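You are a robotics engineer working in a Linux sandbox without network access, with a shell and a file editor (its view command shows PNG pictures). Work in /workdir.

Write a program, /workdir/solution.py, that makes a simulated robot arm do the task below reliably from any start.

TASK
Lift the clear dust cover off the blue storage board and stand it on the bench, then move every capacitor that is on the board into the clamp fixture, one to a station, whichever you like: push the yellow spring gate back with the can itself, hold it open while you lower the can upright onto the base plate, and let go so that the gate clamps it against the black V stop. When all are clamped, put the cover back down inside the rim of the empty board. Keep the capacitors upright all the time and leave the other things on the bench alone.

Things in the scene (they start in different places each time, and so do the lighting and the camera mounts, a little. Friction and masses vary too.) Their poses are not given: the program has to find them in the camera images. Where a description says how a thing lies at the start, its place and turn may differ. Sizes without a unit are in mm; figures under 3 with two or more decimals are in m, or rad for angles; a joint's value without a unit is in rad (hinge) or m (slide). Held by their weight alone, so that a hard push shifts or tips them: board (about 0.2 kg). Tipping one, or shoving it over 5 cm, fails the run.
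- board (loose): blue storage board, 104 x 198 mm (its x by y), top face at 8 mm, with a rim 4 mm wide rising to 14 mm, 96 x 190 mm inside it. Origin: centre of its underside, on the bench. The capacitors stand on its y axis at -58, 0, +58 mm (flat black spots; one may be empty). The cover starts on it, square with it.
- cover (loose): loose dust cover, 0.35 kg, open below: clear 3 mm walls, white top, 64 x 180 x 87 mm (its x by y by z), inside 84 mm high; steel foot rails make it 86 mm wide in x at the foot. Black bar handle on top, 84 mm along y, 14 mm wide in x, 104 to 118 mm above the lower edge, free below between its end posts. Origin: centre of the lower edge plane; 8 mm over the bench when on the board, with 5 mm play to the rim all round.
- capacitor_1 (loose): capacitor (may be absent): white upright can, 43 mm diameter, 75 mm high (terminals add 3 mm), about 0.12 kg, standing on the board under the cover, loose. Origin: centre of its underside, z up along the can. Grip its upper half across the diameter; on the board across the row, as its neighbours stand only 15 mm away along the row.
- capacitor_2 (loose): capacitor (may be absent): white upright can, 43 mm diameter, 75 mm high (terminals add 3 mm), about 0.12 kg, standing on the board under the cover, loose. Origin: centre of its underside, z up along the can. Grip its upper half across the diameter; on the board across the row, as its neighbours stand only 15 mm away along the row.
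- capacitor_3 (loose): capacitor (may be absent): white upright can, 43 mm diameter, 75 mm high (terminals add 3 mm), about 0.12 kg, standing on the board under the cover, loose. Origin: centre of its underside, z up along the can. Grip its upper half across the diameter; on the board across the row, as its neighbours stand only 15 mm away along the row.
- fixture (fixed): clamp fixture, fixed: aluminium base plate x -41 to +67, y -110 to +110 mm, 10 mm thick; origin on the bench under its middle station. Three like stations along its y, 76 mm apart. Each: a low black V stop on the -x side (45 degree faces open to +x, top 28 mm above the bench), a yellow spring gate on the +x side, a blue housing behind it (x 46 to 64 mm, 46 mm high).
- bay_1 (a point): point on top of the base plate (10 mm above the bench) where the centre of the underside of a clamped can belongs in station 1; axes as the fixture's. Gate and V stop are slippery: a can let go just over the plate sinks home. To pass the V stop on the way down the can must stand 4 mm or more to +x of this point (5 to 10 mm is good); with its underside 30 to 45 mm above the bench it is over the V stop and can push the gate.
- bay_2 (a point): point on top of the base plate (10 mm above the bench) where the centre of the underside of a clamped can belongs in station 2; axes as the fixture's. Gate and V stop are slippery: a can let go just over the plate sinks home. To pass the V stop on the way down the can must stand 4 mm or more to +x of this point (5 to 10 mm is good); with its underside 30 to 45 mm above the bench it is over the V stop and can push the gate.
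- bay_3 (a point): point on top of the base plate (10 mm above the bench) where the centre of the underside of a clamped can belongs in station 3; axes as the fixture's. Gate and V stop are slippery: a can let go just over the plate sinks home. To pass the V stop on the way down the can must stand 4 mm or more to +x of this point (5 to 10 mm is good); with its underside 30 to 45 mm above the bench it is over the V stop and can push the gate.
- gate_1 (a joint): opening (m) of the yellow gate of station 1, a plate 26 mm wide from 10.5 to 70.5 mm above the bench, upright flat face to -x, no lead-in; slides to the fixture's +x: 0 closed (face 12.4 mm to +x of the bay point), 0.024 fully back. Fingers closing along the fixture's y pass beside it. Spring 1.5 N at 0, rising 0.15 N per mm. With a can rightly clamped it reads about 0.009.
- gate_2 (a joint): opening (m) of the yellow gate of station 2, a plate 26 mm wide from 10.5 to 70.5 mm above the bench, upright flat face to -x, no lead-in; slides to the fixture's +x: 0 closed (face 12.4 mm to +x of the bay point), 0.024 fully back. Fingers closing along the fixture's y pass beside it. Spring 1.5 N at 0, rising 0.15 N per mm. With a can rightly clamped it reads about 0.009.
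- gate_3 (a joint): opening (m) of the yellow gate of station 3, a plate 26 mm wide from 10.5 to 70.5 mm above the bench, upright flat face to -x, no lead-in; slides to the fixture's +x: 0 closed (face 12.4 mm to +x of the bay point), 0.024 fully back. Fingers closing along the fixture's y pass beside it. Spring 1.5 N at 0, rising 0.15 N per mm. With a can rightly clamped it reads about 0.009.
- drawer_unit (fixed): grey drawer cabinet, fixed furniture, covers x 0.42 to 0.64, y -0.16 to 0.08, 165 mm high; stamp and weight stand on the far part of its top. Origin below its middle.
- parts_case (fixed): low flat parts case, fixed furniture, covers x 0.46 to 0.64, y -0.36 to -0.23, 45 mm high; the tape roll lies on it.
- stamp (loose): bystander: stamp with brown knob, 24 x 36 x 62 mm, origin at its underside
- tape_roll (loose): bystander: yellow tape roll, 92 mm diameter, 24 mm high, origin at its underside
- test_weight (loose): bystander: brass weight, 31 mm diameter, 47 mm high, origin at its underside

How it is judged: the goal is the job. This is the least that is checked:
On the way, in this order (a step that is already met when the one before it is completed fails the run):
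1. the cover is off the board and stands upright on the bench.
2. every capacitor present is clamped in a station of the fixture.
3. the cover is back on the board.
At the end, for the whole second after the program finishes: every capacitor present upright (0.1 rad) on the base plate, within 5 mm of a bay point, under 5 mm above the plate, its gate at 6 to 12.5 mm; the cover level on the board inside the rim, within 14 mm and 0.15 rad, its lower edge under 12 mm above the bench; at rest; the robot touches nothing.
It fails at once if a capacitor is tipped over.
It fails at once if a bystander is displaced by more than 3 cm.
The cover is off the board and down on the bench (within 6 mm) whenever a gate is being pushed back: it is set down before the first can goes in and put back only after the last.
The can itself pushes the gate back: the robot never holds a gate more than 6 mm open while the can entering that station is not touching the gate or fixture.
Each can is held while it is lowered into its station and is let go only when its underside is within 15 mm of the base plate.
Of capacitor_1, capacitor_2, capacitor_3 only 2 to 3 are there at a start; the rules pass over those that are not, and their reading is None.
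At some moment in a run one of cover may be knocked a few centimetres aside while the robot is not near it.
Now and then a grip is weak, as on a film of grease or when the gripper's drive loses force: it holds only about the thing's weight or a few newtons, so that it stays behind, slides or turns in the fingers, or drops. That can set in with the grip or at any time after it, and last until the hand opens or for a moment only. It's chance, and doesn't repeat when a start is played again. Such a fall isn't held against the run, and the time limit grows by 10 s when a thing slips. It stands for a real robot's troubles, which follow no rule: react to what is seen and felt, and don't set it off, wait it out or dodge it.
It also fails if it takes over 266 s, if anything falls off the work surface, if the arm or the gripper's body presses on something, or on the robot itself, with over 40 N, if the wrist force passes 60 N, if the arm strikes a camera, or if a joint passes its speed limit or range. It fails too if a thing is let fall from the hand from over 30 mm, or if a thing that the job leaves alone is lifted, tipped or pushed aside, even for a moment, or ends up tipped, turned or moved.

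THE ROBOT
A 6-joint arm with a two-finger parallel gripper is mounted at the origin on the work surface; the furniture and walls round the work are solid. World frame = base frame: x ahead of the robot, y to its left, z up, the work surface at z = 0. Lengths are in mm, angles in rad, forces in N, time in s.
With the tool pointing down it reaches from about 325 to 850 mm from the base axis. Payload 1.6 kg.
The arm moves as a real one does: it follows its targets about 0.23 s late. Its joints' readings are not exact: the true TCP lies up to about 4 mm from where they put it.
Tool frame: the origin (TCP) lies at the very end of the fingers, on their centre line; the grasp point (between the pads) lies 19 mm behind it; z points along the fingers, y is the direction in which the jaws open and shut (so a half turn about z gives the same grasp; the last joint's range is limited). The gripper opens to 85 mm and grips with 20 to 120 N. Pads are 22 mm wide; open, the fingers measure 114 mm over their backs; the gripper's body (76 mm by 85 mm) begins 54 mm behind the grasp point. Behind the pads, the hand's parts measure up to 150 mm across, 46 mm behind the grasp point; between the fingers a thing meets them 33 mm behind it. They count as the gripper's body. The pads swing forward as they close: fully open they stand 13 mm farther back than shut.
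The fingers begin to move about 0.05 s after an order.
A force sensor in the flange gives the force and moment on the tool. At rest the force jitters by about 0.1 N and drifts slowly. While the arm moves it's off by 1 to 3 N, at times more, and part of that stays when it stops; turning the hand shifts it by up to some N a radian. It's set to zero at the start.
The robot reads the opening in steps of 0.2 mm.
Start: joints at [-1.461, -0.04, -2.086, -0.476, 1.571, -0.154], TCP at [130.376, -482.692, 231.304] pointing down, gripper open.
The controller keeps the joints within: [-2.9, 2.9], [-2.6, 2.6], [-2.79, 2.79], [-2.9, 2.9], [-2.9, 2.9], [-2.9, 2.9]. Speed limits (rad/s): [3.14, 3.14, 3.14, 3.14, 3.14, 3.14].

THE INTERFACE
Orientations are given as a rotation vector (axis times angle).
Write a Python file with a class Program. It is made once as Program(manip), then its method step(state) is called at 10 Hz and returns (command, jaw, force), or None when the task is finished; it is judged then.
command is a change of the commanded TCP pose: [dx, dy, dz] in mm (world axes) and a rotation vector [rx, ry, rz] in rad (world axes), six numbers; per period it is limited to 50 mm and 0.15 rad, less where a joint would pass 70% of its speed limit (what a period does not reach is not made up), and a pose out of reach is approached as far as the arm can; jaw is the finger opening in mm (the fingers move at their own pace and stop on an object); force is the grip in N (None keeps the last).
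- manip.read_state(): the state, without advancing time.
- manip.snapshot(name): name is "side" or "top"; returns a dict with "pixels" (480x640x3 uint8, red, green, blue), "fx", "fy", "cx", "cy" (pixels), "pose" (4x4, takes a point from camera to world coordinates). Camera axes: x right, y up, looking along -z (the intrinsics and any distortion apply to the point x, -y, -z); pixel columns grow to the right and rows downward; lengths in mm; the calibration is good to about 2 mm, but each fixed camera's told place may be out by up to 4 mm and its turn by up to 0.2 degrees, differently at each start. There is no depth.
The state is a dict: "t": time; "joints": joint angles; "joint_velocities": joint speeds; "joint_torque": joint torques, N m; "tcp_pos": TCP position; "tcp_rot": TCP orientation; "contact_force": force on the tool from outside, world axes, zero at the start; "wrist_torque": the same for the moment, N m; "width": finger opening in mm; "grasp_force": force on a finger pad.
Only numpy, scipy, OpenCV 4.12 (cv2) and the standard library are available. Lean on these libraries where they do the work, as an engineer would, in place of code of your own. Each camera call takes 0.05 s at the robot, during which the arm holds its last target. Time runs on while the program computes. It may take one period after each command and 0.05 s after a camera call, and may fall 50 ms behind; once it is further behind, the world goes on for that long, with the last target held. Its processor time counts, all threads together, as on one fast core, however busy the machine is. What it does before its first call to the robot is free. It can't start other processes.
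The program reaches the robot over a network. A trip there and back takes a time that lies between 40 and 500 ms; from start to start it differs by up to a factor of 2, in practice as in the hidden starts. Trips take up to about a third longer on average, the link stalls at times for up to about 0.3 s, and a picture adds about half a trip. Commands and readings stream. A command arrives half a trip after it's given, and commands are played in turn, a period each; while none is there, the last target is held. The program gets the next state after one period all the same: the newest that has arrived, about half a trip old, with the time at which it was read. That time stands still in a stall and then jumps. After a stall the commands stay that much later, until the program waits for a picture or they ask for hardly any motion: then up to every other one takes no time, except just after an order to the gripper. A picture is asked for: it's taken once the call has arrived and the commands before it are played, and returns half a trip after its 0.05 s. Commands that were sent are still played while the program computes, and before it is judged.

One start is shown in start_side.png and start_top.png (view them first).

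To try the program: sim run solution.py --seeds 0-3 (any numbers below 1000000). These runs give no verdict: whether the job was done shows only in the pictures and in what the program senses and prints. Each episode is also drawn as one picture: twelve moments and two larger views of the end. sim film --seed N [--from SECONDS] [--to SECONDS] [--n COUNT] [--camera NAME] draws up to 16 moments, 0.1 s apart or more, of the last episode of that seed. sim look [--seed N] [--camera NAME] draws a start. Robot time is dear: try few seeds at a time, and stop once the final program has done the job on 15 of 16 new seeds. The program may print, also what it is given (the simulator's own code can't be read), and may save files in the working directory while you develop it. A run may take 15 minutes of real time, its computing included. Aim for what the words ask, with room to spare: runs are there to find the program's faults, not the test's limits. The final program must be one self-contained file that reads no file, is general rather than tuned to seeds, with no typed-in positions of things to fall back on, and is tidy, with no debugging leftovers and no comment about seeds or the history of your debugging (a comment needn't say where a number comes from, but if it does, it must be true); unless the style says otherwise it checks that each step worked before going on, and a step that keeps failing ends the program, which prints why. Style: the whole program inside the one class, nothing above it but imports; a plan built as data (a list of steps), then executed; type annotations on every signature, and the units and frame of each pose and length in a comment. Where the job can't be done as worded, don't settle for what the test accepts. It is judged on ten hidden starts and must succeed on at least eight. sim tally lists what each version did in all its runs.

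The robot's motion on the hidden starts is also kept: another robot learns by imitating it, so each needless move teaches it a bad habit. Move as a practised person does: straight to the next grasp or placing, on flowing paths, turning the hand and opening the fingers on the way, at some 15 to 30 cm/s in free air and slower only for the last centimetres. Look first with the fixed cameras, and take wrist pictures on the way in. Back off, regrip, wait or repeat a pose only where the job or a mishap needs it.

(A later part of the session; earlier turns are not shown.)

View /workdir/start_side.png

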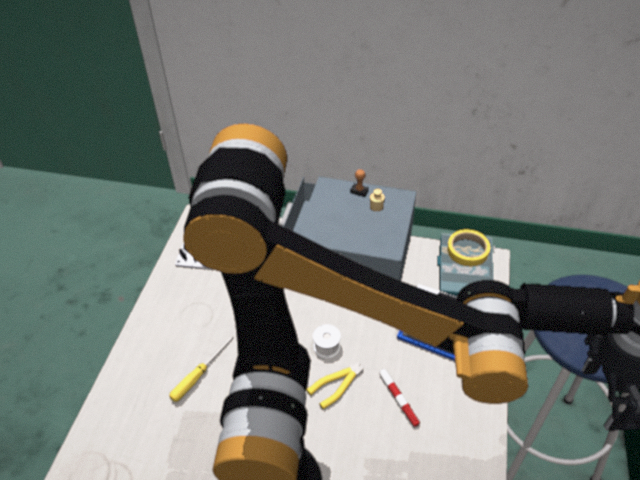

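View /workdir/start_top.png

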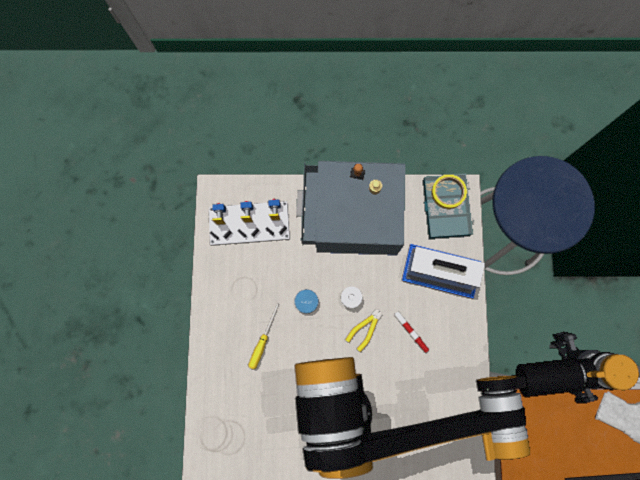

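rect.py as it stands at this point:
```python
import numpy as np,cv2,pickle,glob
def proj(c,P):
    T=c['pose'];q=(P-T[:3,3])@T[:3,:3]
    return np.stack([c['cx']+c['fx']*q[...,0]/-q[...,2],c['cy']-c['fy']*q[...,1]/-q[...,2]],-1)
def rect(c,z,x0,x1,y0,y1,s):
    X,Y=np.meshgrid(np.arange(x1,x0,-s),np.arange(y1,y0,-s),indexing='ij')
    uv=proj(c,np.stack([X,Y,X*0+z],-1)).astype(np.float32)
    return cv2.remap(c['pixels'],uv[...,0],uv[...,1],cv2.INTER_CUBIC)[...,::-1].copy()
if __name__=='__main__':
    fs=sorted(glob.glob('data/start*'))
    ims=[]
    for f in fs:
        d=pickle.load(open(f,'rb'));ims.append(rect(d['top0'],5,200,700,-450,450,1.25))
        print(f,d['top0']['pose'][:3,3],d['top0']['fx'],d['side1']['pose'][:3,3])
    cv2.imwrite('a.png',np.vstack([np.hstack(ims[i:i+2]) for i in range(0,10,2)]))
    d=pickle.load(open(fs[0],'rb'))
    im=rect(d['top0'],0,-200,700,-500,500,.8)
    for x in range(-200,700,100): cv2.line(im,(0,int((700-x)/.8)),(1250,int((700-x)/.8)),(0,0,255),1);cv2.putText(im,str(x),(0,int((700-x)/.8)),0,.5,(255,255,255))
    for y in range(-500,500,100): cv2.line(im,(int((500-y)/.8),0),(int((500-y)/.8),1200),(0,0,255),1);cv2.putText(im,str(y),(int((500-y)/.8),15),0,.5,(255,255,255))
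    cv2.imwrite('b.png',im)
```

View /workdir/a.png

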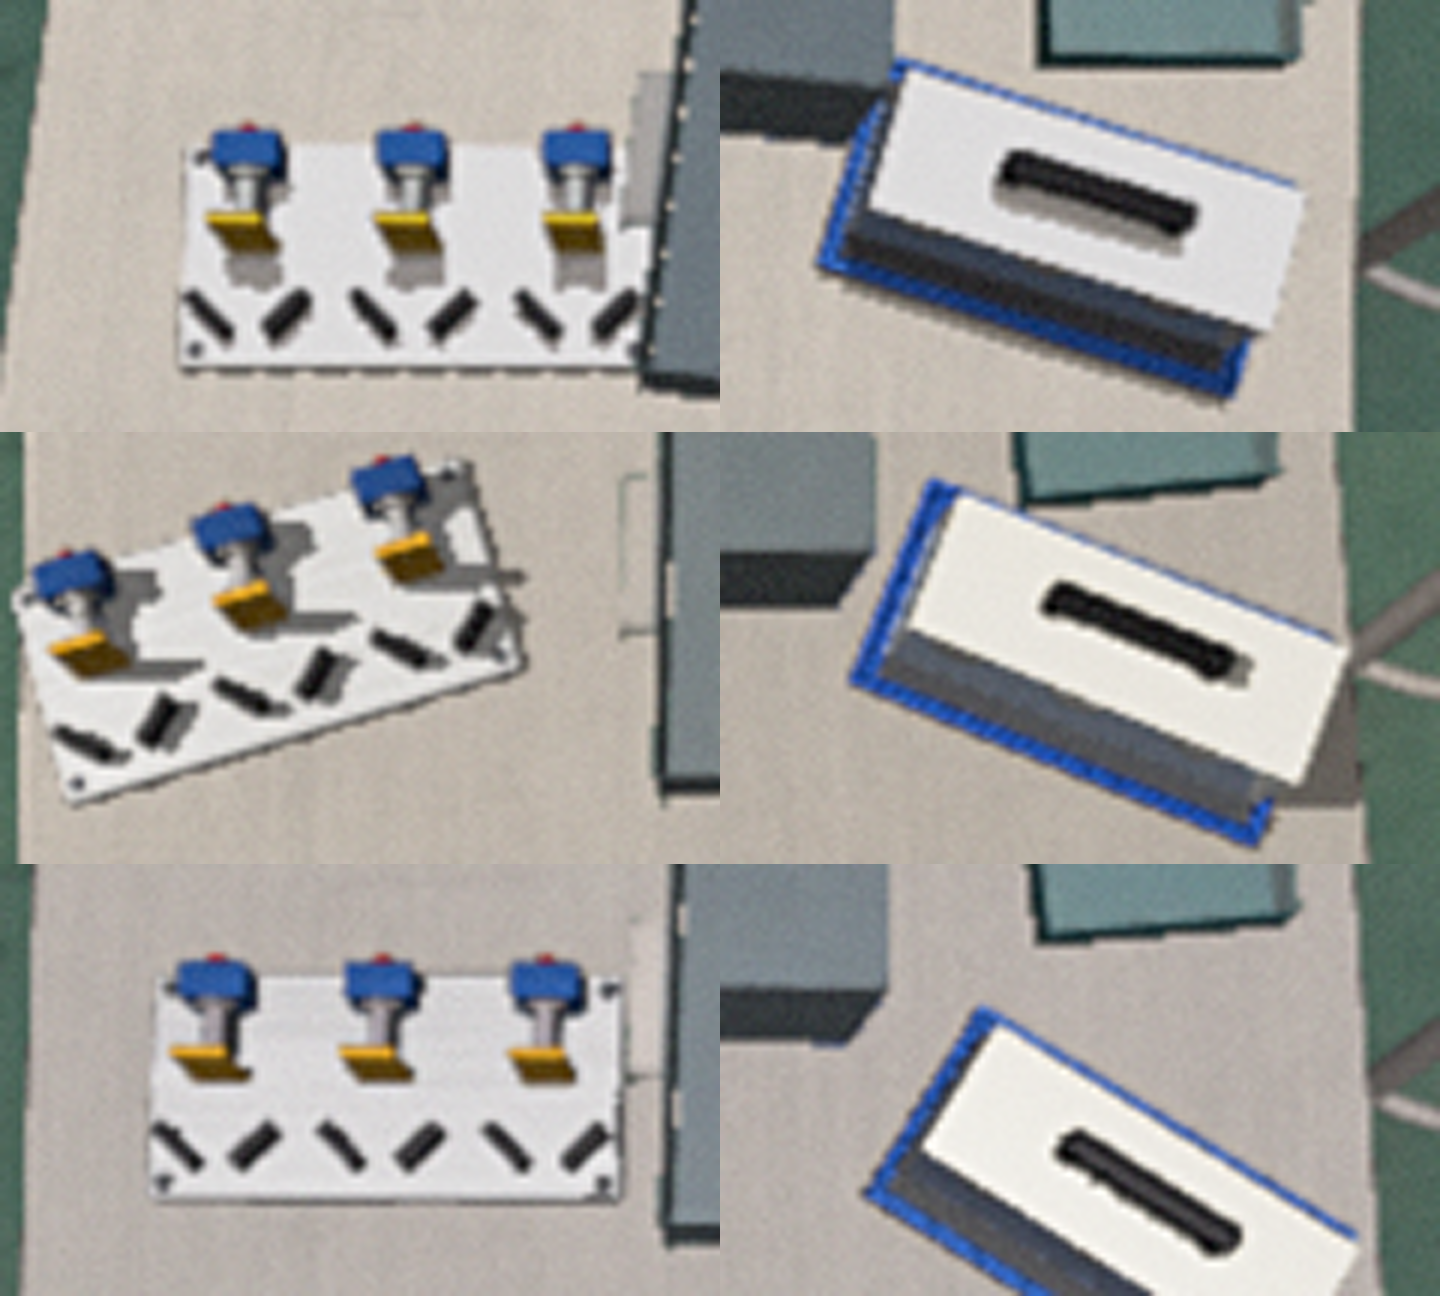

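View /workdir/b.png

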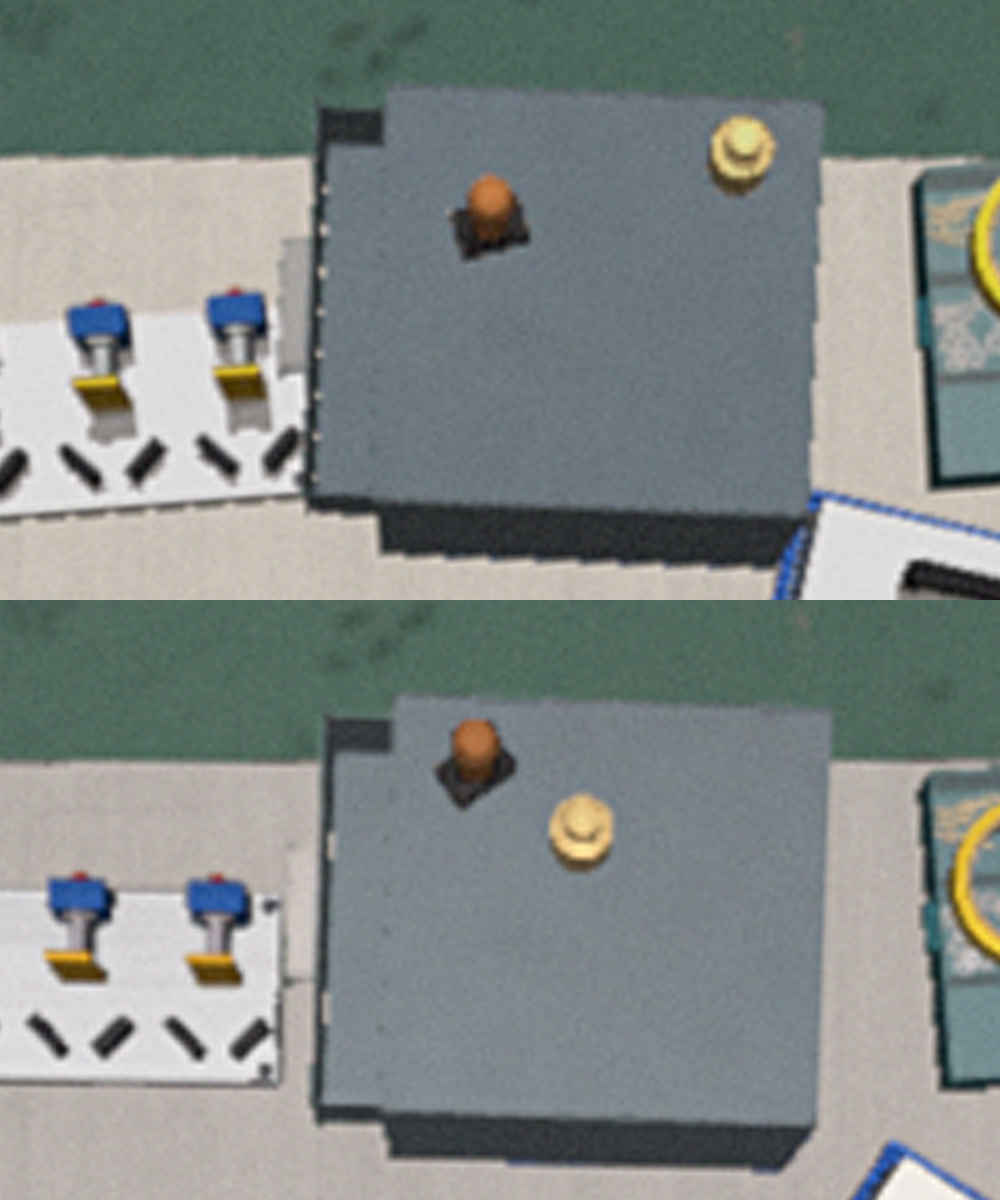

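```bash
cd /workdir; cat > clr.py <<'E'
import numpy as np, itertools
from scipy.optimize import brentq
def hand(w):
    q=brentq(lambda q:2*(13.2+37*np.cos(q)-44*np.sin(q)-7.7)-w,-.1,.9)
    yi=13.2+37*np.cos(q)-44*np.sin(q); zi=60.9+37*np.sin(q)+44*np.cos(q)-144.4
    yd=30.6+31.5*np.cos(q)+3.76*np.sin(q); zd=54.9+31.5*np.sin(q)-3.76*np.cos(q)-144.4
    P=[]
    for t in np.linspace(0,1,8):
      for s in(-1,1):
        for x in(-1,1):
            P+= [(x*11,s*(w/2+14.5),zi+8+t*37),(x*13.5,s*(yi+18+7+t*(yd-yi-18)),zi-6.5+t*(zd-zi+6.5)),(x*13.5,s*(yi+18+7-t*18),zi-2+t*18),
                 (x*38,s*20,-54-t*90),(x*20,s*42.5,-54-t*90)]
    return np.array(P)
for w in (43,53):
  P=hand(w);print(w)
  for th in (0,20,25,30,35,40):
    r=[]
    for ps in (0,15,22,30,38,45,60):
        t,p=np.radians([th,ps]); n=P[:,0]*np.cos(t)-P[:,2]*np.sin(t); z=75-P[:,0]*np.sin(t)-P[:,2]*np.cos(t)
        y=n*np.sin(p)+P[:,1]*np.cos(p); r.append(-y[z<170].min())
    print(th,np.round(r))
E
python3 clr.py
cat > vis.py <<'E'
from rect import *
from scipy.optimize import minimize
from scipy import ndimage
import itertools,time
def box(x,y,z): return np.array(list(itertools.product(x,y,z)),float)
def place(P,pose):
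    c,s=np.cos(pose[2]),np.sin(pose[2]); return P@np.array([[c,s,0],[-s,c,0],[0,0,1]])+[pose[0],pose[1],0]
def prep(c):
    im=c['pixels'].astype(np.float32); r,g,b=cv2.split(im); 
    c['blue']=b-r; c['yellow']=r-b; c['light']=(r+g+b)/3; c['dark']=-c['light']
    return c
def back(c,uv,z):
    T=c['pose'];d=T[:3,:3]@np.array([(uv[0]-c['cx'])/c['fx'],-(uv[1]-c['cy'])/c['fy'],-1]);return T[:3,3]+d*(z-T[2,3])/d[2]
fs=sorted(glob.glob('data/start*'))
if __name__=='__main__':
  # average the fixture in its own frame to read off dimensions
  acc={}
  for f in fs:
    c=prep(pickle.load(open(f,'rb'))['top0'])
    r,g,b=cv2.split(c['pixels'].astype(np.float32))
    m=((b-r)>0.45*b)&(b>60)&(b>1.25*g)
    n,l,st,ce=cv2.connectedComponentsWithStats(m.astype(np.uint8))
    P=np.array([back(c,ce[i],40) for i in range(1,n) if 40<st[i,4]<200]);P=P[(P[:,0]>400)&(P[:,1]>50)&(P[:,0]<700)];P=P[np.argsort(P[:,1])]
    d=P[2]-P[0];yaw=np.arctan2(-d[0],d[1]);o=P.mean(0)[:2]-54*np.array([np.cos(yaw),np.sin(yaw)])
    print(f,o.round(1),round(yaw,3),np.linalg.norm(d).round(1),'near',(o-76*np.array([-np.sin(yaw),np.cos(yaw)])).round(1))
    for z in (28,46,70.5):
      X,Y=np.meshgrid(np.arange(80,-50,-.2),np.arange(125,-125,-.2),indexing='ij')
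      uv=proj(c,place(np.stack([X,Y,X*0+z],-1),[*o,yaw])).astype(np.float32)
      acc[z]=acc.get(z,0)+cv2.remap(c['pixels'],uv[...,0],uv[...,1],cv2.INTER_CUBIC)[...,::-1]/len(fs)
  ims=[]
  for z in (28,46,70.5):
    im=acc[z].astype(np.uint8).copy()
    for x in range(-40,80,10): cv2.line(im,(0,(80-x)*5),(1250,(80-x)*5),(0,0,255) if x==0 else (0,160,0),1)
    for y in range(-40,50,10): cv2.line(im,((125-y)*5,0),((125-y)*5,700),(0,0,255) if y==0 else (0,160,0),1)
    ims.append(im)
  cv2.imwrite('a.png',np.vstack(ims))
E
python3 vis.py
```

View /workdir/a.png

```text
43
0 [68. 69. 68. 66. 62. 58. 46.]
20 [68. 62. 57. 51. 44. 40. 32.]
25 [68. 60. 55. 48. 42. 38. 33.]
30 [68. 58. 52. 45. 41. 38. 33.]
35 [68. 57. 50. 44. 40. 39. 34.]
40 [68. 55. 48. 42. 40. 39. 35.]
53
0 [69. 70. 69. 66. 62. 58. 46.]
20 [69. 62. 58. 52. 48. 43. 34.]
25 [69. 60. 55. 51. 46. 41. 35.]
30 [69. 59. 53. 49. 44. 41. 35.]
35 [69. 57. 52. 48. 43. 41. 36.]
40 [69. 55. 51. 46. 43. 42. 36.]
data/start_177610.pkl [498.2 215.1] 0.078 151.2 near [504.1 139.4]
data/start_180190.pkl [503.  255.4] 0.137 152.7 near [513.5 180.1]
data/start_181274.pkl [484.2 234. ] -0.119 151.3 near [475.2 158.5]
data/start_189939.pkl [520.7 245.3] -0.119 153.0 near [511.6 169.8]
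data/start_190222.pkl [525.1 286.3] 0.272 152.8 near [545.5 213.1]
data/start_203454.pkl [546.8 218.8] -0.16 151.6 near [534.7 143.8]
data/start_205704.pkl [519.4 303. ] 0.277 152.2 near [540.1 229.9]
data/start_205705.pkl [509.1 230.8] -0.019 152.7 near [507.7 154.8]
data/start_207484.pkl [504.8 213.5] 0.143 150.9 near [515.7 138.2]
data/start_207527.pkl [544.2 260.4] -0.097 152.5 near [536.8 184.7]
```

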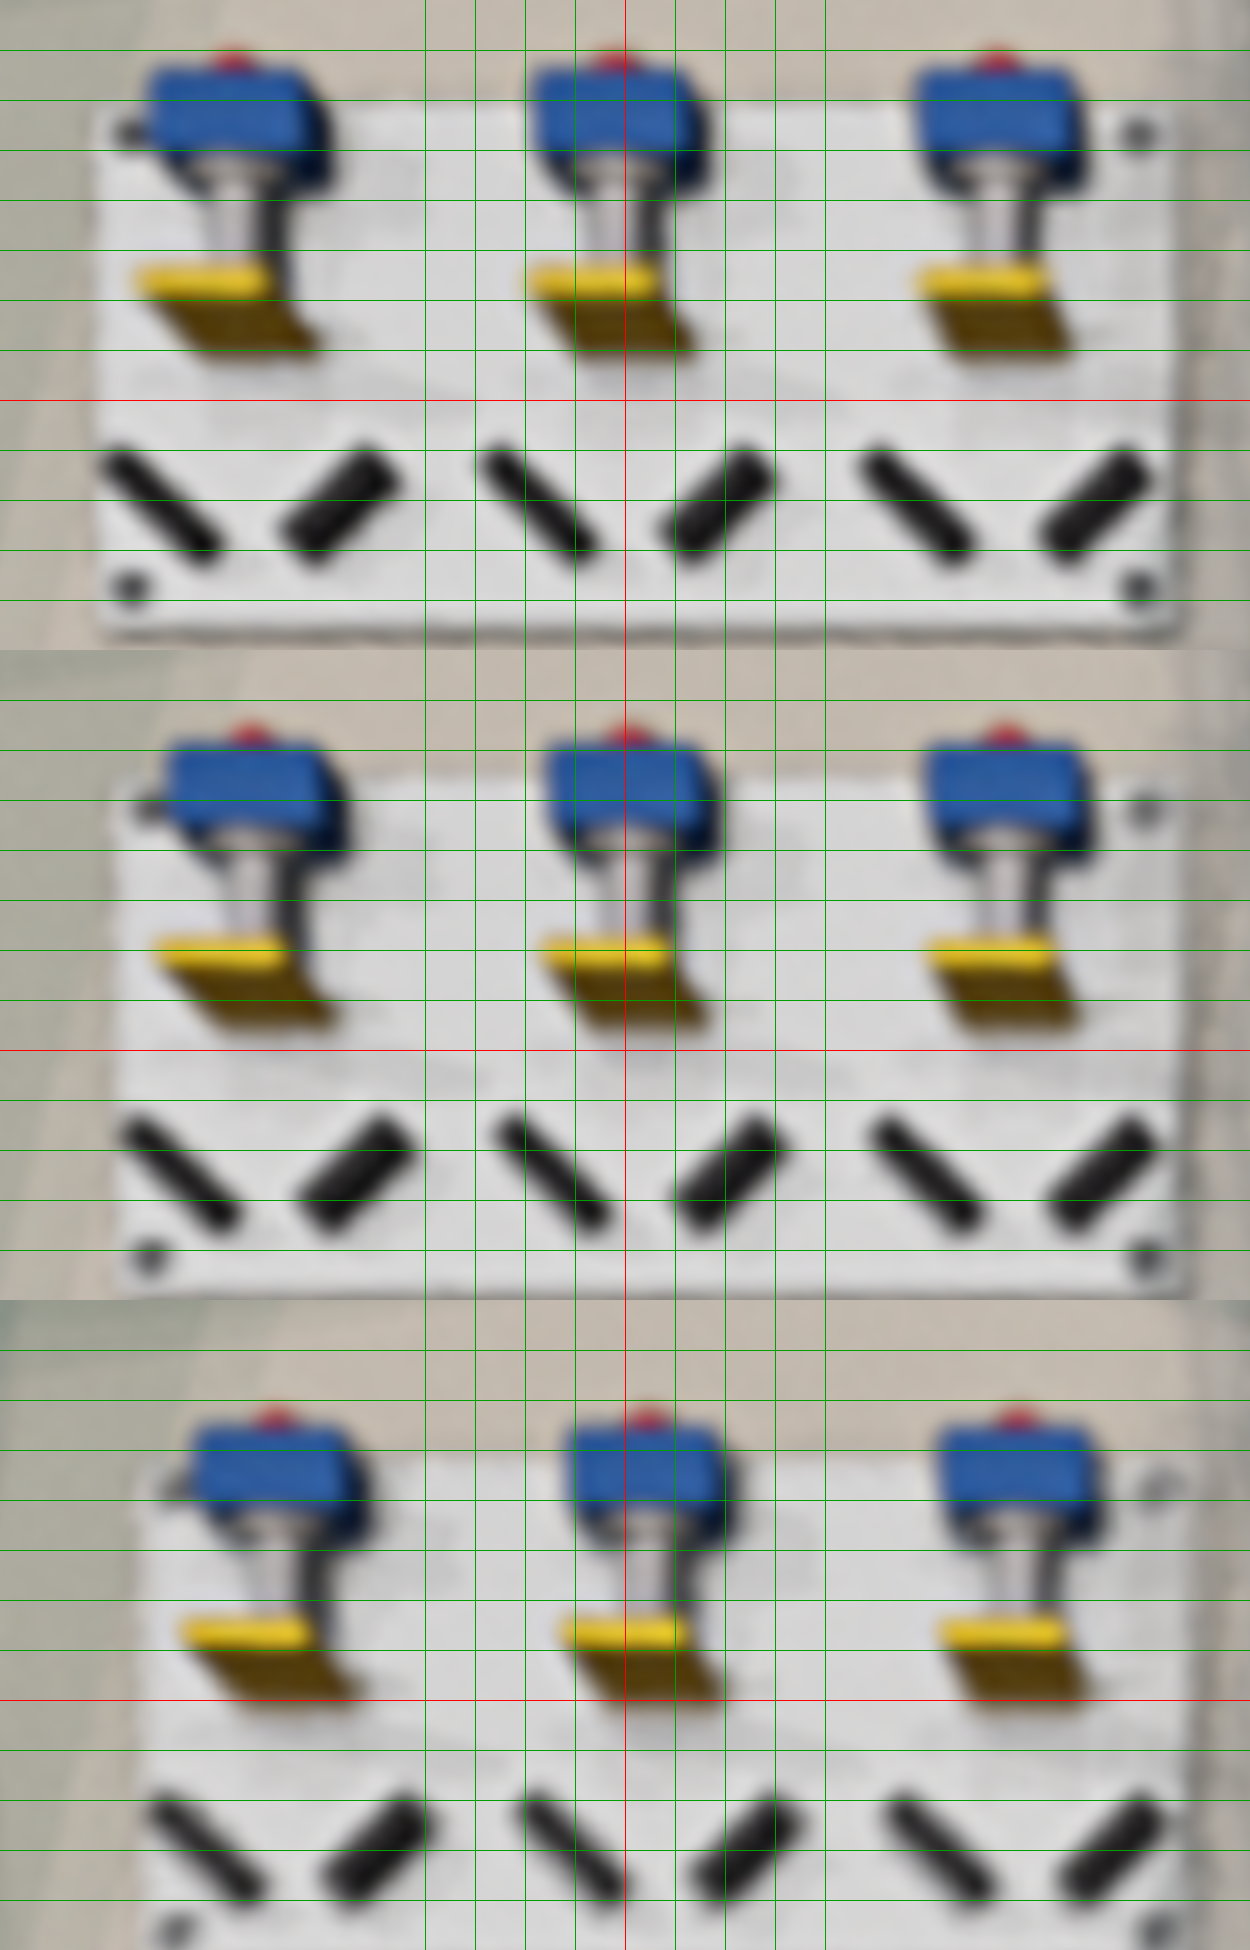

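```bash
cd /workdir; cat > explore.py <<'E'
import itertools, pickle
import cv2, numpy as np
from scipy import ndimage, optimize
from scipy.spatial.transform import Rotation
def box(x,y,z): return np.array(list(itertools.product(x,y,z)),float)
def place(P,pose):
    c,s=np.cos(pose[2]),np.sin(pose[2]); return np.asarray(P,float)@np.array([[c,s,0],[-s,c,0],[0,0,1]])+[pose[0],pose[1],0]
def back(c,uv,z):
    T=c['pose'];d=T[:3,:3]@np.array([(uv[0]-c['cx'])/c['fx'],-(uv[1]-c['cy'])/c['fy'],-1]);return T[:3,3]+d*(z-T[2,3])/d[2]
def proj(c,P):
    T=c['pose'];q=(P-T[:3,3])@T[:3,:3]
    return np.stack([c['cx']+c['fx']*q[...,0]/-q[...,2],c['cy']-c['fy']*q[...,1]/-q[...,2]],-1)
class Program:
    def __init__(s,m):
        s.m=m; s.g=s.run(); s.log=[]; s.pics={}; s.jaw=85; s.force=25; s.cmd=None
    def step(s,st):
        s.st=st
        if s.cmd is None:
            R=Rotation.from_rotvec(st['tcp_rot']); M=R.as_matrix()
            s.tcp=st['tcp_pos'].copy(); s.R=R; s.cmd=np.r_[s.tcp-19*M[:,2],np.arctan2(M[1,0],M[0,0]),0]
        try: next(s.g)
        except StopIteration:
            pickle.dump((s.log,s.pics),open('/workdir/data/ex_%d.pkl'%s.key,'wb')); return None
        R=Rotation.from_euler('ZYX',[s.cmd[3],-s.cmd[4]*-1,np.pi]); tcp=s.cmd[:3]+19*R.as_matrix()[:,2]
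        d=np.r_[tcp-s.tcp,(R*s.R.inv()).as_rotvec()]; s.tcp,s.R=tcp,R
        s.log.append((st,tcp,R.as_rotvec(),s.jaw))
        return d,s.jaw,s.force
    def go(s,p,v=250):
        a=s.cmd.copy(); p=np.array(p,float); L=max(np.linalg.norm(p[:3]-a[:3])/v,np.abs(p[3:]-a[3:]).max()/1.0)
        n=int(L*15)+3
        for i in range(1,n+1):
            u=i/n; s.cmd=a+(p-a)*(3*u*u-2*u**3); yield
    def wait(s,n):
        for i in range(n): yield
    def snap(s,name):
        yield from s.wait(5)
        s.pics[name]=dict(top=s.m.snapshot('top'),side=s.m.snapshot('side'),cmd=s.cmd.copy(),st=s.m.read_state())
        print(name,round(s.st['t'],2),(s.st['tcp_pos']-s.tcp).round(2),s.st['contact_force'].round(2),s.st['wrist_torque'].round(3),s.st['width'],round(s.st['grasp_force'],1),s.st['joints'].round(2))
    def run(s):
        yield from s.snap('start'); c=s.pics['start']['top']; s.key=int(c['pose'][0,3]*1000)
        r,g,b=cv2.split(c['pixels'].astype(np.float32))
        m=((b-r)>0.45*b)&(b>60)&(b>1.25*g)
        n,l,st,ce=cv2.connectedComponentsWithStats(m.astype(np.uint8))
        P=np.array([back(c,ce[i],46) for i in range(1,n) if 40<st[i,4]<200]);P=P[(P[:,0]>400)&(P[:,1]>50)&(P[:,0]<700)];P=P[np.argsort(P[:,1])]
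        d=P[2]-P[0];yaw=np.arctan2(-d[0],d[1]);F=np.r_[P.mean(0)[:2]-55*np.array([np.cos(yaw),np.sin(yaw)]),yaw]
        n,l,st,ce=cv2.connectedComponentsWithStats(((r+g+b)<170).astype(np.uint8))
        for i in range(1,n):
            p=back(c,ce[i],120)
            if 120<st[i,4]<400 and 330<p[0]<440 and -320<p[1]<-220:
                Q=np.array([back(c,q,120)[:2] for q in np.argwhere(l==i)[:,::-1]]); w,V=np.linalg.eigh(np.cov(Q.T))
                if w[1]<800 and w[1]>400: v=V[:,0]*np.sign(V[0,0]); B=np.r_[p[:2],np.arctan2(v[1],v[0])]
        print(F,B); s.pics['poses']=(F,B)
        y=B[2]-np.pi/2; s.jaw=50
        yield from s.go([*B[:2],200,y,0]); yield from s.snap('over')
        yield from s.go([*B[:2],120,y,0],100); yield from s.snap('at'); s.jaw=0; s.force=40; yield from s.wait(5); yield from s.snap('grip')
        yield from s.go([*B[:2],225,y,0],100); yield from s.snap('lifted')
        yield from s.go([340,0,225,-np.pi/2,0]); yield from s.go([345,280,200,-1.2,0]); yield from s.go([345,280,113,-1.2,0],80); yield from s.snap('parked')
        s.jaw=50; yield from s.wait(4); yield from s.go([345,280,250,-1.2,0]);  yield from s.snap('released')
        c=s.pics['released']['top']; k=0
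        for sy in (-58,0,58):
            p=place([0,sy,83],B); u,v=proj(c,p+[0,0,0]).astype(int); val=c['pixels'][v-4:v+5,u-4:u+5,0].mean(); print(sy,val)
            if val<120: continue
            lean=(.35,0,.55)[k]; s.jaw=65; s.force=25
            yield from s.go([*p[:2],260,y,lean]); yield from s.go([*p[:2],83-15,y,lean],150); yield from s.snap('can%d'%k); s.jaw=0; yield from s.wait(5); yield from s.snap('cangrip%d'%k)
            yield from s.go([*p[:2],260,y,lean],200); yield from s.snap('canup%d'%k)
            fy=F[2]+(0,0,.5)[k]; sty=(76,0,-76)[k]
            yield from s.go([*place([-16,sty,260],F),fy,lean]); yield from s.go([*place([-16,sty,38+60],F),fy,lean],150);  yield from s.snap('hover%d'%k)
            yield from s.go([*place([8,sty,38+60],F),fy,lean],50);  yield from s.snap('push%d'%k)
            yield from s.go([*place([8,sty,14+60],F),fy,lean],30);  yield from s.snap('down%d'%k)
            s.jaw=60; yield from s.wait(4); yield from s.go([*place([4,sty,260],F),fy,lean],150); yield from s.snap('out%d'%k); k+=1
        yield from s.go([345,280,260,-1.2,0]);yield from s.snap('end')
E
sim run explore.py --seeds 4
```

```text
seed 4: stopped at 83.30 s: the force at the wrist passed 60 N (83.3 s)
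  peaks (forces smoothed over 0.04 s; joint_speed as a share of its limit): {'wrist_N': 64.73, 'joint_speed': 0.32}
  printed:
    start 0.47 [ 0.21 -1.07  1.36] [ 0.2   0.39 -0.09] [ 0.009 -0.001  0.004] 85.084 0.0 [-1.46 -0.04 -2.09 -0.48  1.57 -0.15]
    [5.02290778e+02 2.12424976e+02 1.43666374e-01] [ 371.35079864 -263.0072614    -0.54105038]
    over 3.43 [-0.24 -0.52  0.53] [0.15 3.17 0.16] [0.113 0.001 0.003] 49.951 0.0 [-0.79 -0.08 -2.3  -0.64  1.57  1.33]
    at 5.69 [ 0.11 -0.6   1.3 ] [-0.13  3.62  0.18] [ 0.126 -0.002  0.006] 49.951 0.0 [-0.78  0.14 -2.4  -0.97  1.57  1.33]
    grip 7.02 [ 0.31 -0.72  0.79] [2.07 1.09 3.6 ] [-0.255 -0.444  0.07 ] 13.145 42.7 [-0.78  0.14 -2.4  -0.97  1.57  1.33]
    lifted 9.57 [ 0.03 -0.51  0.19] [-0.3   3.24 -4.54] [ 0.106  0.002 -0.007] 13.145 41.6 [-0.78 -0.13 -2.25 -0.55  1.57  1.33]
    parked 15.95 [ 0.12 -0.52  0.72] [ 0.59 -0.32  0.67] [ 0.012 -0.008 -0.004] 0.0 0.0 [ 0.51  0.14 -2.44 -1.01  1.57  1.71]
    released 18.23 [-0.25 -0.37 -0.55] [ 1.1  -0.39 -0.39] [-0.01  -0.026 -0.005] 49.951 0.0 [ 0.51 -0.2  -2.23 -0.45  1.57  1.71]
    -58 172.49382716049382
    can0 25.0 [ 0.13 -0.6   0.84] [-0.98  3.11 -0.02] [-0.127  0.141  0.04 ] 65.008 0.0 [-1.04  0.3  -2.33 -0.89  1.87  1.04]
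    cangrip0 26.27 [ 0.29 -0.76  0.74] [-0.59  2.54  3.08] [-0.087  0.042  0.011] 41.825 25.9 [-1.04  0.3  -2.33 -0.89  1.87  1.04]
    canup0 28.73 [-0.02 -0.45 -0.17] [-0.83  2.54 -1.84] [-0.212  0.178  0.033] 41.825 25.5 [-1.04 -0.12 -2.06 -0.19  1.87  1.04]
    hover0 35.29 [ 0.17 -0.52  1.51] [ 6.57 -1.29 -1.19] [ 0.022 -0.466  0.083] 41.825 25.5 [ 0.37  0.44 -1.82 -0.35  1.65  0.22]
    push0 37.09 [-0.33 -0.3   0.39] [ 3.44 -1.62 -2.49] [-0.058  0.076  0.082] 41.825 25.6 [ 0.36  0.49 -1.74 -0.32  1.65  0.21]
    down0 39.5 [ 0.14 -0.62  0.6 ] [ 3.64 -1.49 -0.62] [-0.057  0.134  0.081] 41.825 25.7 [ 0.36  0.53 -1.76 -0.38  1.65  0.21]
    out0 42.77 [ 0.04 -0.57  0.07] [ 7.15 -1.23 -1.06] [ 0.023 -0.43   0.089] 59.989 0.0 [ 0.37  0.29 -1.5   0.12  1.65  0.21]
    0 172.11111111111111
    can1 49.36 [ 0.14 -0.59  0.85] [-0.1   3.64  0.6 ] [ 0.138  0.002 -0.001] 65.008 0.0 [-0.78  0.33 -2.43 -1.19  1.57  1.33]
    cangrip1 50.62 [ 0.4  -0.57  0.74] [0.43 3.46 4.24] [ 0.063 -0.06  -0.   ] 41.825 26.0 [-0.78  0.33 -2.43 -1.2   1.57  1.33]
    canup1 53.08 [ 0.05 -0.29 -0.25] [-0.44  3.4  -1.67] [ 0.106  0.008 -0.002] 41.825 25.6 [-0.78 -0.18 -2.18 -0.43  1.57  1.33]
    hover1 59.34 [ 0.19 -0.55  1.37] [ 5.83 -1.13 -0.44] [-0.038 -0.178  0.038] 41.825 25.6 [ 0.26  0.36 -2.19 -0.98  1.57  0.12]
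    push1 61.12 [-0.21 -0.6   0.35] [ 2.41 -1.8  -1.86] [-0.112  0.44   0.064] 41.825 25.6 [ 0.26  0.41 -2.12 -0.96  1.57  0.11]
    down1 63.39 [ 0.11 -0.58  0.6 ] [ 2.71 -1.66  0.08] [-0.132  0.403  0.05 ] 41.825 25.6 [ 0.26  0.47 -2.13 -1.03  1.57  0.11]
    out1 66.66 [ 0.04 -0.6   0.05] [ 5.98 -1.17 -0.69] [-0.03  -0.189  0.063] 59.989 0.0 [ 0.26  0.08 -1.93 -0.44  1.57  0.11]
    58 182.88888888888889
    can2 73.25 [ 0.15 -0.57  1.11] [-0.14  2.69 -0.98] [-0.267  0.194  0.022] 65.008 0.0 [-0.89  0.3  -2.4  -0.93  2.08  1.17]
    cangrip2 74.51 [ 0.31 -0.67  0.75] [-1.02  2.58  3.11] [0.038 0.064 0.041] 41.825 26.1 [-0.89  0.3  -2.4  -0.93  2.08  1.17]
    canup2 76.98 [-0.25 -0.46 -2.47] [-1.09  3.   -2.69] [-0.377  0.274  0.034] 41.825 25.7 [-0.89 -0.17 -2.14 -0.19  2.08  1.17]
seed 4 drawn, picture: /workdir/pics/film_12_4.png
1 run
```

View /workdir/pics/film_12_4.png

```bash
cd /workdir; sim film --seed 4 --from 9.5 --to 16 --n 16 --camera top; sim film --seed 4 --from 80 --to 83.3 --n 9 --camera side
```

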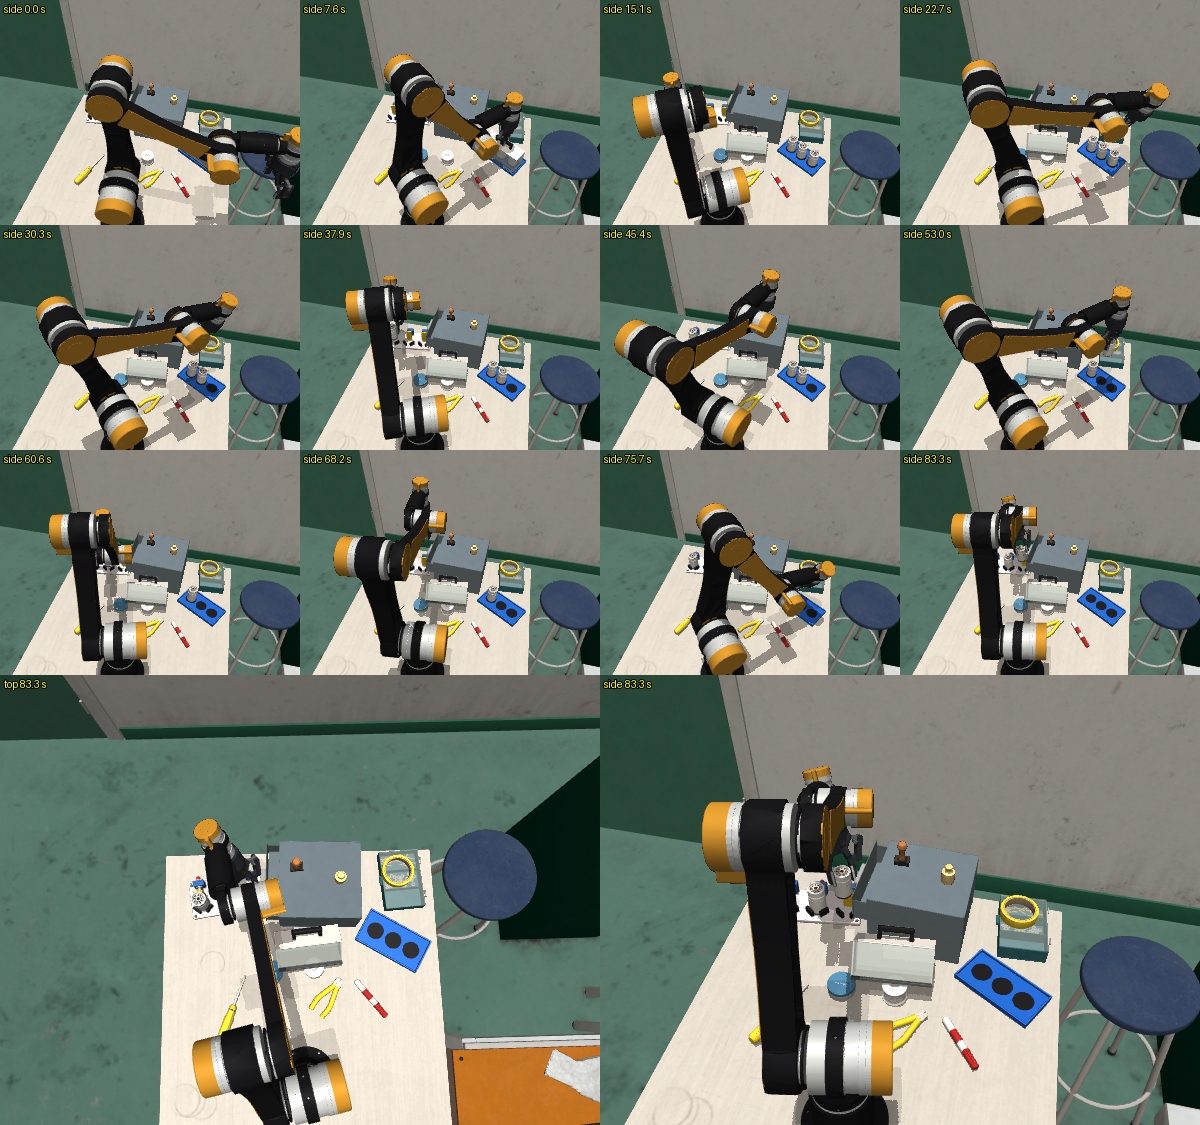

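```text
picture: /workdir/pics/part_0_4.png
picture: /workdir/pics/part_1_4.png
```

View /workdir/pics/part_0_4.png

View /workdir/pics/part_1_4.png

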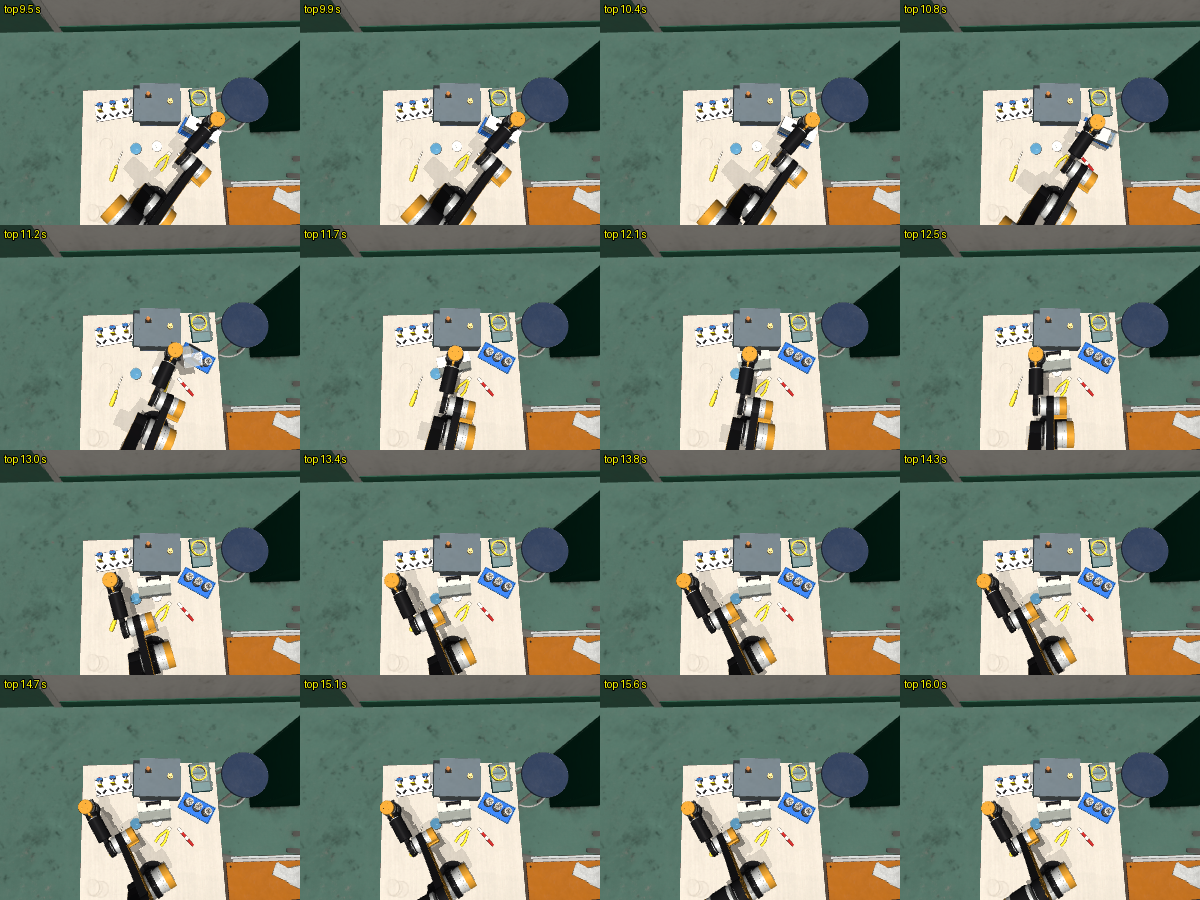

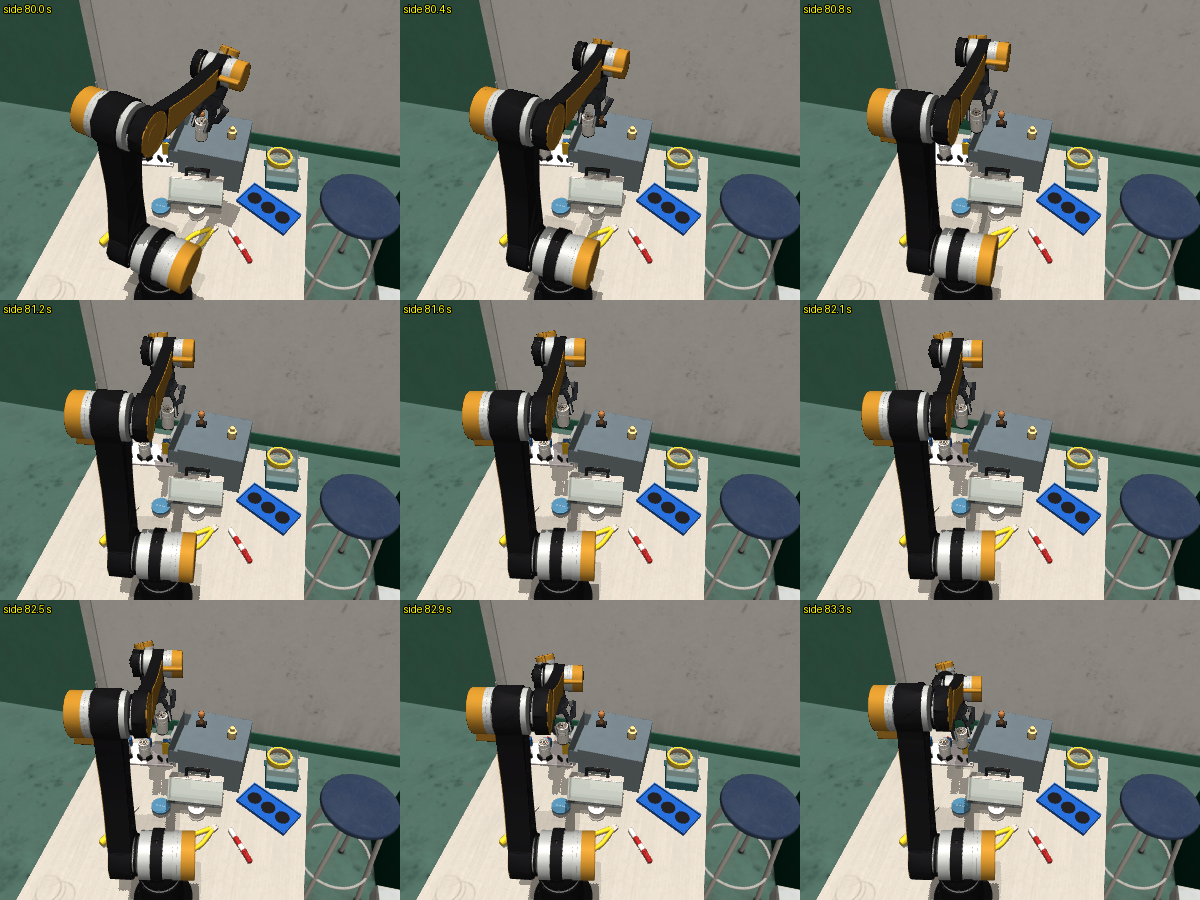

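```bash
cd /workdir; python3 - <<'E'
s=open('explore.py').read()
head=s[:s.index("    def run(s):")]
open('probe2.py','w').write(head+'''    def run(s):
        s.key=1; s.jaw=0
        yield from s.go([400,-250,280,0,0]); yield from s.go([440,150,260,np.pi/2,.7])
        for x,z in ((445,160),(540,160),(540,120),(445,120),(445,80)):
            yield from s.go([x,135,z,np.pi/2,.7],150); yield from s.wait(5); f0=s.st['contact_force'].copy(); tr=[]
            while np.linalg.norm(s.st['contact_force']-f0)<4 and s.cmd[1]>60:
                s.cmd[1]-=1.0; tr.append((s.st['tcp_pos'][1],(s.st['contact_force']-f0)[1])); yield
            for i in range(5):
                tr.append((s.st['tcp_pos'][1],(s.st['contact_force']-f0)[1])); yield
            print(x,z,s.st['tcp_pos'].round(1),s.tcp.round(1),np.round(tr[-8:],1).tolist())
            yield from s.go([x,135,z,np.pi/2,.7],150)
''')
s=s.replace("        print(name,","        pickle.dump((s.log,s.pics),open('/workdir/data/ex_%d.pkl'%(s.pics['start']['top']['pose'][0,3]*1000),'wb'))\n        print(name,")
s=s.replace("yield from s.go([340,0,225,-np.pi/2,0]); yield from s.go([345,280,200,-1.2,0]); yield from s.go([345,280,113,-1.2,0],80)","yield from s.go([110,-320,225,-3.0,0]); yield from s.go([110,-320,113,-3.0,0],80)")
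s=s.replace("s.force=40","s.force=22").replace("s.force=25","s.force=22")
s=s.replace("yield from s.go([345,280,250,-1.2,0]);  yield","yield from s.go([110,-320,180,-3.0,0]);  yield").replace("c=s.pics['released']['top'];","c=s.pics['released']['top']; yield from s.go([110,-320,240,-3.0,0]);")
s=s.replace("yield from s.go([345,280,260,-1.2,0]);yield from s.snap('end')","")
s=s.replace("lean=(.35,0,.55)[k]","lean=(.35,.5,.55)[k]")
open('explore.py','w').write(s)
E
sim run probe2.py --seeds 1; sim run explore.py --seeds 8
```

```text
seed 1: ran (31.28 s)
  peaks (forces smoothed over 0.04 s; joint_speed as a share of its limit): {'wrist_N': 18.64, 'joint_speed': 0.22}
  printed:
    445 160 [445.  103.1 146.1] [445.   99.8 145.5] [[105.3, -0.0], [104.3, -0.1], [103.5, 1.2], [103.3, 7.0], [103.2, 11.5], [103.1, 14.6], [103.1, 16.3], [103.1, 16.8]]
    540 160 [539.8  99.6 146.1] [540.   95.8 145.5] [[101.3, 0.9], [100.4, 0.9], [100.2, 1.2], [99.8, 6.9], [99.7, 10.9], [99.6, 13.5], [99.6, 14.6], [99.6, 15.2]]
    540 120 [540.  111.1 106.1] [540.  107.8 105.5] [[113.3, 0.8], [112.3, 0.8], [111.5, 3.2], [111.3, 7.1], [111.2, 10.2], [111.1, 12.6], [111.1, 13.9], [111.1, 14.3]]
    445 120 [445.1 103.2 106.1] [445.  100.8 105.5] [[106.3, 1.2], [105.3, 1.3], [104.3, 1.6], [103.5, 5.3], [103.3, 9.9], [103.3, 13.2], [103.2, 14.5], [103.2, 15.3]]
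    445 80 [445.2  91.1  66.1] [445.   87.8  65.5] [[93.5, -0.1], [92.5, -0.2], [91.7, 2.2], [91.4, 8.2], [91.3, 12.1], [91.2, 15.6], [91.1, 17.9], [91.1, 18.7]]
seed 1 drawn, picture: /workdir/pics/film_13_1.png
1 run
seed 8: ran (91.54 s, 0.08 s of it while the program computed)
  peaks (forces smoothed over 0.04 s; joint_speed as a share of its limit): {'wrist_N': 6.38, 'joint_speed': 0.29}
  printed:
    start 0.47 [ 0.2  -1.05  1.33] [ 0.33  0.79 -0.25] [-0.006  0.008 -0.016] 85.084 0.0 [-1.46 -0.04 -2.09 -0.48  1.57 -0.15]
    [5.00419321e+02 2.54357121e+02 1.37461424e-01] [ 369.86561668 -278.4842518    -0.43297412]
    over 3.48 [-1.98 -1.31  0.75] [-3.21  3.82 -0.01] [ 0.011 -0.005  0.073] 49.951 0.0 [-0.82 -0.06 -2.28 -0.65  1.57  1.18]
    at 5.81 [ 0.12 -0.58  0.82] [-2.24  4.11  0.38] [0.007 0.002 0.09 ] 49.951 0.0 [-0.81  0.16 -2.38 -0.97  1.57  1.19]
    grip 7.11 [-0.02 -0.66  0.52] [-2.32  3.59  0.43] [0.027 0.025 0.074] 13.384 28.3 [-0.81  0.16 -2.38 -0.97  1.57  1.19]
    lifted 9.72 [ 0.04 -0.51  0.18] [-2.93  4.38 -3.56] [0.001 0.017 0.094] 13.384 27.8 [-0.81 -0.11 -2.23 -0.56  1.57  1.19]
    parked 14.72 [ 0.09 -0.59  1.12] [-0.67 10.31 -3.15] [ 0.011 -0.007  0.154] 13.384 27.8 [-1.47 -0.16 -2.73 -1.    1.57  1.53]
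    released 16.71 [ 0.68 -0.22 -0.69] [-0.66 10.73 -0.23] [0.009 0.006 0.164] 49.951 0.0 [-1.47 -0.44 -2.61 -0.6   1.57  1.53]
    -58 170.64197530864197
    can0 22.02 [ 0.09 -0.65  1.18] [-2.85  3.06 -0.93] [-0.239  0.103  0.072] 65.008 0.0 [-1.05  0.32 -2.25 -0.8   1.85  0.93]
    cangrip0 23.32 [ 0.13 -0.76  0.65] [-3.05  2.85 -0.95] [-0.278  0.05   0.053] 41.825 23.3 [-1.05  0.33 -2.25 -0.8   1.85  0.93]
    canup0 25.82 [ 0.03 -0.45 -0.22] [-2.76  3.27 -3.38] [-0.308  0.146  0.066] 41.825 23.2 [-1.05 -0.06 -1.98 -0.14  1.85  0.93]
    hover0 32.98 [ 0.17 -0.52  0.93] [ 9.41  1.07 -2.41] [ 0.033 -0.283 -0.088] 41.825 23.2 [ 0.43  0.49 -1.75 -0.33  1.67  0.28]
    push0 34.78 [-0.36 -0.36  0.37] [ 6.15  1.43 -3.38] [-0.031  0.287 -0.109] 41.825 22.6 [ 0.42  0.53 -1.67 -0.3   1.67  0.27]
    down0 37.09 [ 0.24 -0.52  0.71] [ 7.69  2.69 -0.68] [ 0.412 -0.005 -0.226] 41.825 22.8 [ 0.42  0.58 -1.69 -0.36  1.67  0.27]
    out0 40.41 [ 0.06 -0.57  0.  ] [ 9.73  1.51 -2.44] [ 0.005 -0.222 -0.104] 59.989 0.0 [ 0.43  0.35 -1.44  0.12  1.67  0.27]
    0 171.53086419753086
    can1 47.43 [ 0.13 -0.59  0.87] [-2.67  3.58 -2.2 ] [-0.341  0.14   0.074] 65.008 0.0 [-1.    0.3  -2.28 -0.73  1.99  0.95]
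    cangrip1 48.73 [ 0.32 -0.77  0.75] [-3.51  3.21  1.23] [-0.09   0.112  0.124] 41.825 22.7 [-1.    0.3  -2.28 -0.73  1.99  0.95]
    canup1 51.24 [-0.11 -0.58 -0.21] [-2.6   3.2  -4.27] [-0.433  0.203  0.071] 41.825 22.4 [-1.   -0.09 -2.   -0.06  1.99  0.95]
    hover1 57.45 [ 0.14 -0.55  1.79] [10.12  1.   -3.61] [ 0.04  -0.395 -0.098] 41.825 22.4 [ 0.31  0.48 -1.69 -0.11  1.65  0.15]
    push1 59.35 [-0.27 -0.41  0.42] [ 6.23  1.41 -3.89] [ 0.     0.233 -0.113] 41.825 22.7 [ 0.3   0.54 -1.6  -0.08  1.65  0.14]
    down1 61.65 [ 0.13 -0.63  0.72] [ 5.87  0.99 -2.63] [-0.051  0.276 -0.098] 41.825 22.7 [ 0.3   0.58 -1.63 -0.14  1.65  0.14]
    out1 64.98 [ 0.04 -0.57  0.01] [ 9.89  1.58 -2.11] [ 0.022 -0.302 -0.109] 59.989 0.0 [ 0.3   0.37 -1.35  0.34  1.65  0.15]
    58 170.37037037037038
    can2 71.56 [ 0.13 -0.58  0.86] [-2.17  3.66 -2.19] [-0.364  0.146  0.064] 65.008 0.0 [-0.91  0.29 -2.34 -0.79  2.05  1.03]
    cangrip2 72.87 [ 0.34 -0.66  0.74] [-3.34  4.25  1.13] [-0.073  0.164  0.128] 41.825 23.8 [-0.91  0.29 -2.34 -0.79  2.05  1.03]
    canup2 75.38 [ 0.11 -0.34 -0.55] [-2.77  3.17 -3.84] [-0.465  0.216  0.067] 41.825 23.5 [-0.91 -0.13 -2.06 -0.09  2.05  1.03]
    hover2 82.33 [ 0.17 -0.53  0.91] [11.12  4.69 -3.22] [ 0.237 -0.335 -0.077] 41.825 23.4 [ 0.27  0.47 -1.72 -0.1   1.38 -0.32]
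    push2 84.14 [-0.24 -0.61  0.39] [ 7.15  4.87 -4.6 ] [ 0.217  0.238 -0.25 ] 41.825 23.3 [ 0.26  0.52 -1.64 -0.07  1.38 -0.32]
    down2 86.45 [ 0.11 -0.6   0.61] [ 7.5   4.25 -3.56] [ 0.135  0.27  -0.237] 41.825 23.4 [ 0.26  0.56 -1.66 -0.13  1.38 -0.32]
    out2 89.75 [ 0.04 -0.55  0.1 ] [10.96  4.65 -3.29] [ 0.181 -0.263 -0.088] 59.989 0.0 [ 0.26  0.35 -1.38  0.36  1.38 -0.32]
seed 8 drawn, picture: /workdir/pics/film_14_8.png
1 run
```

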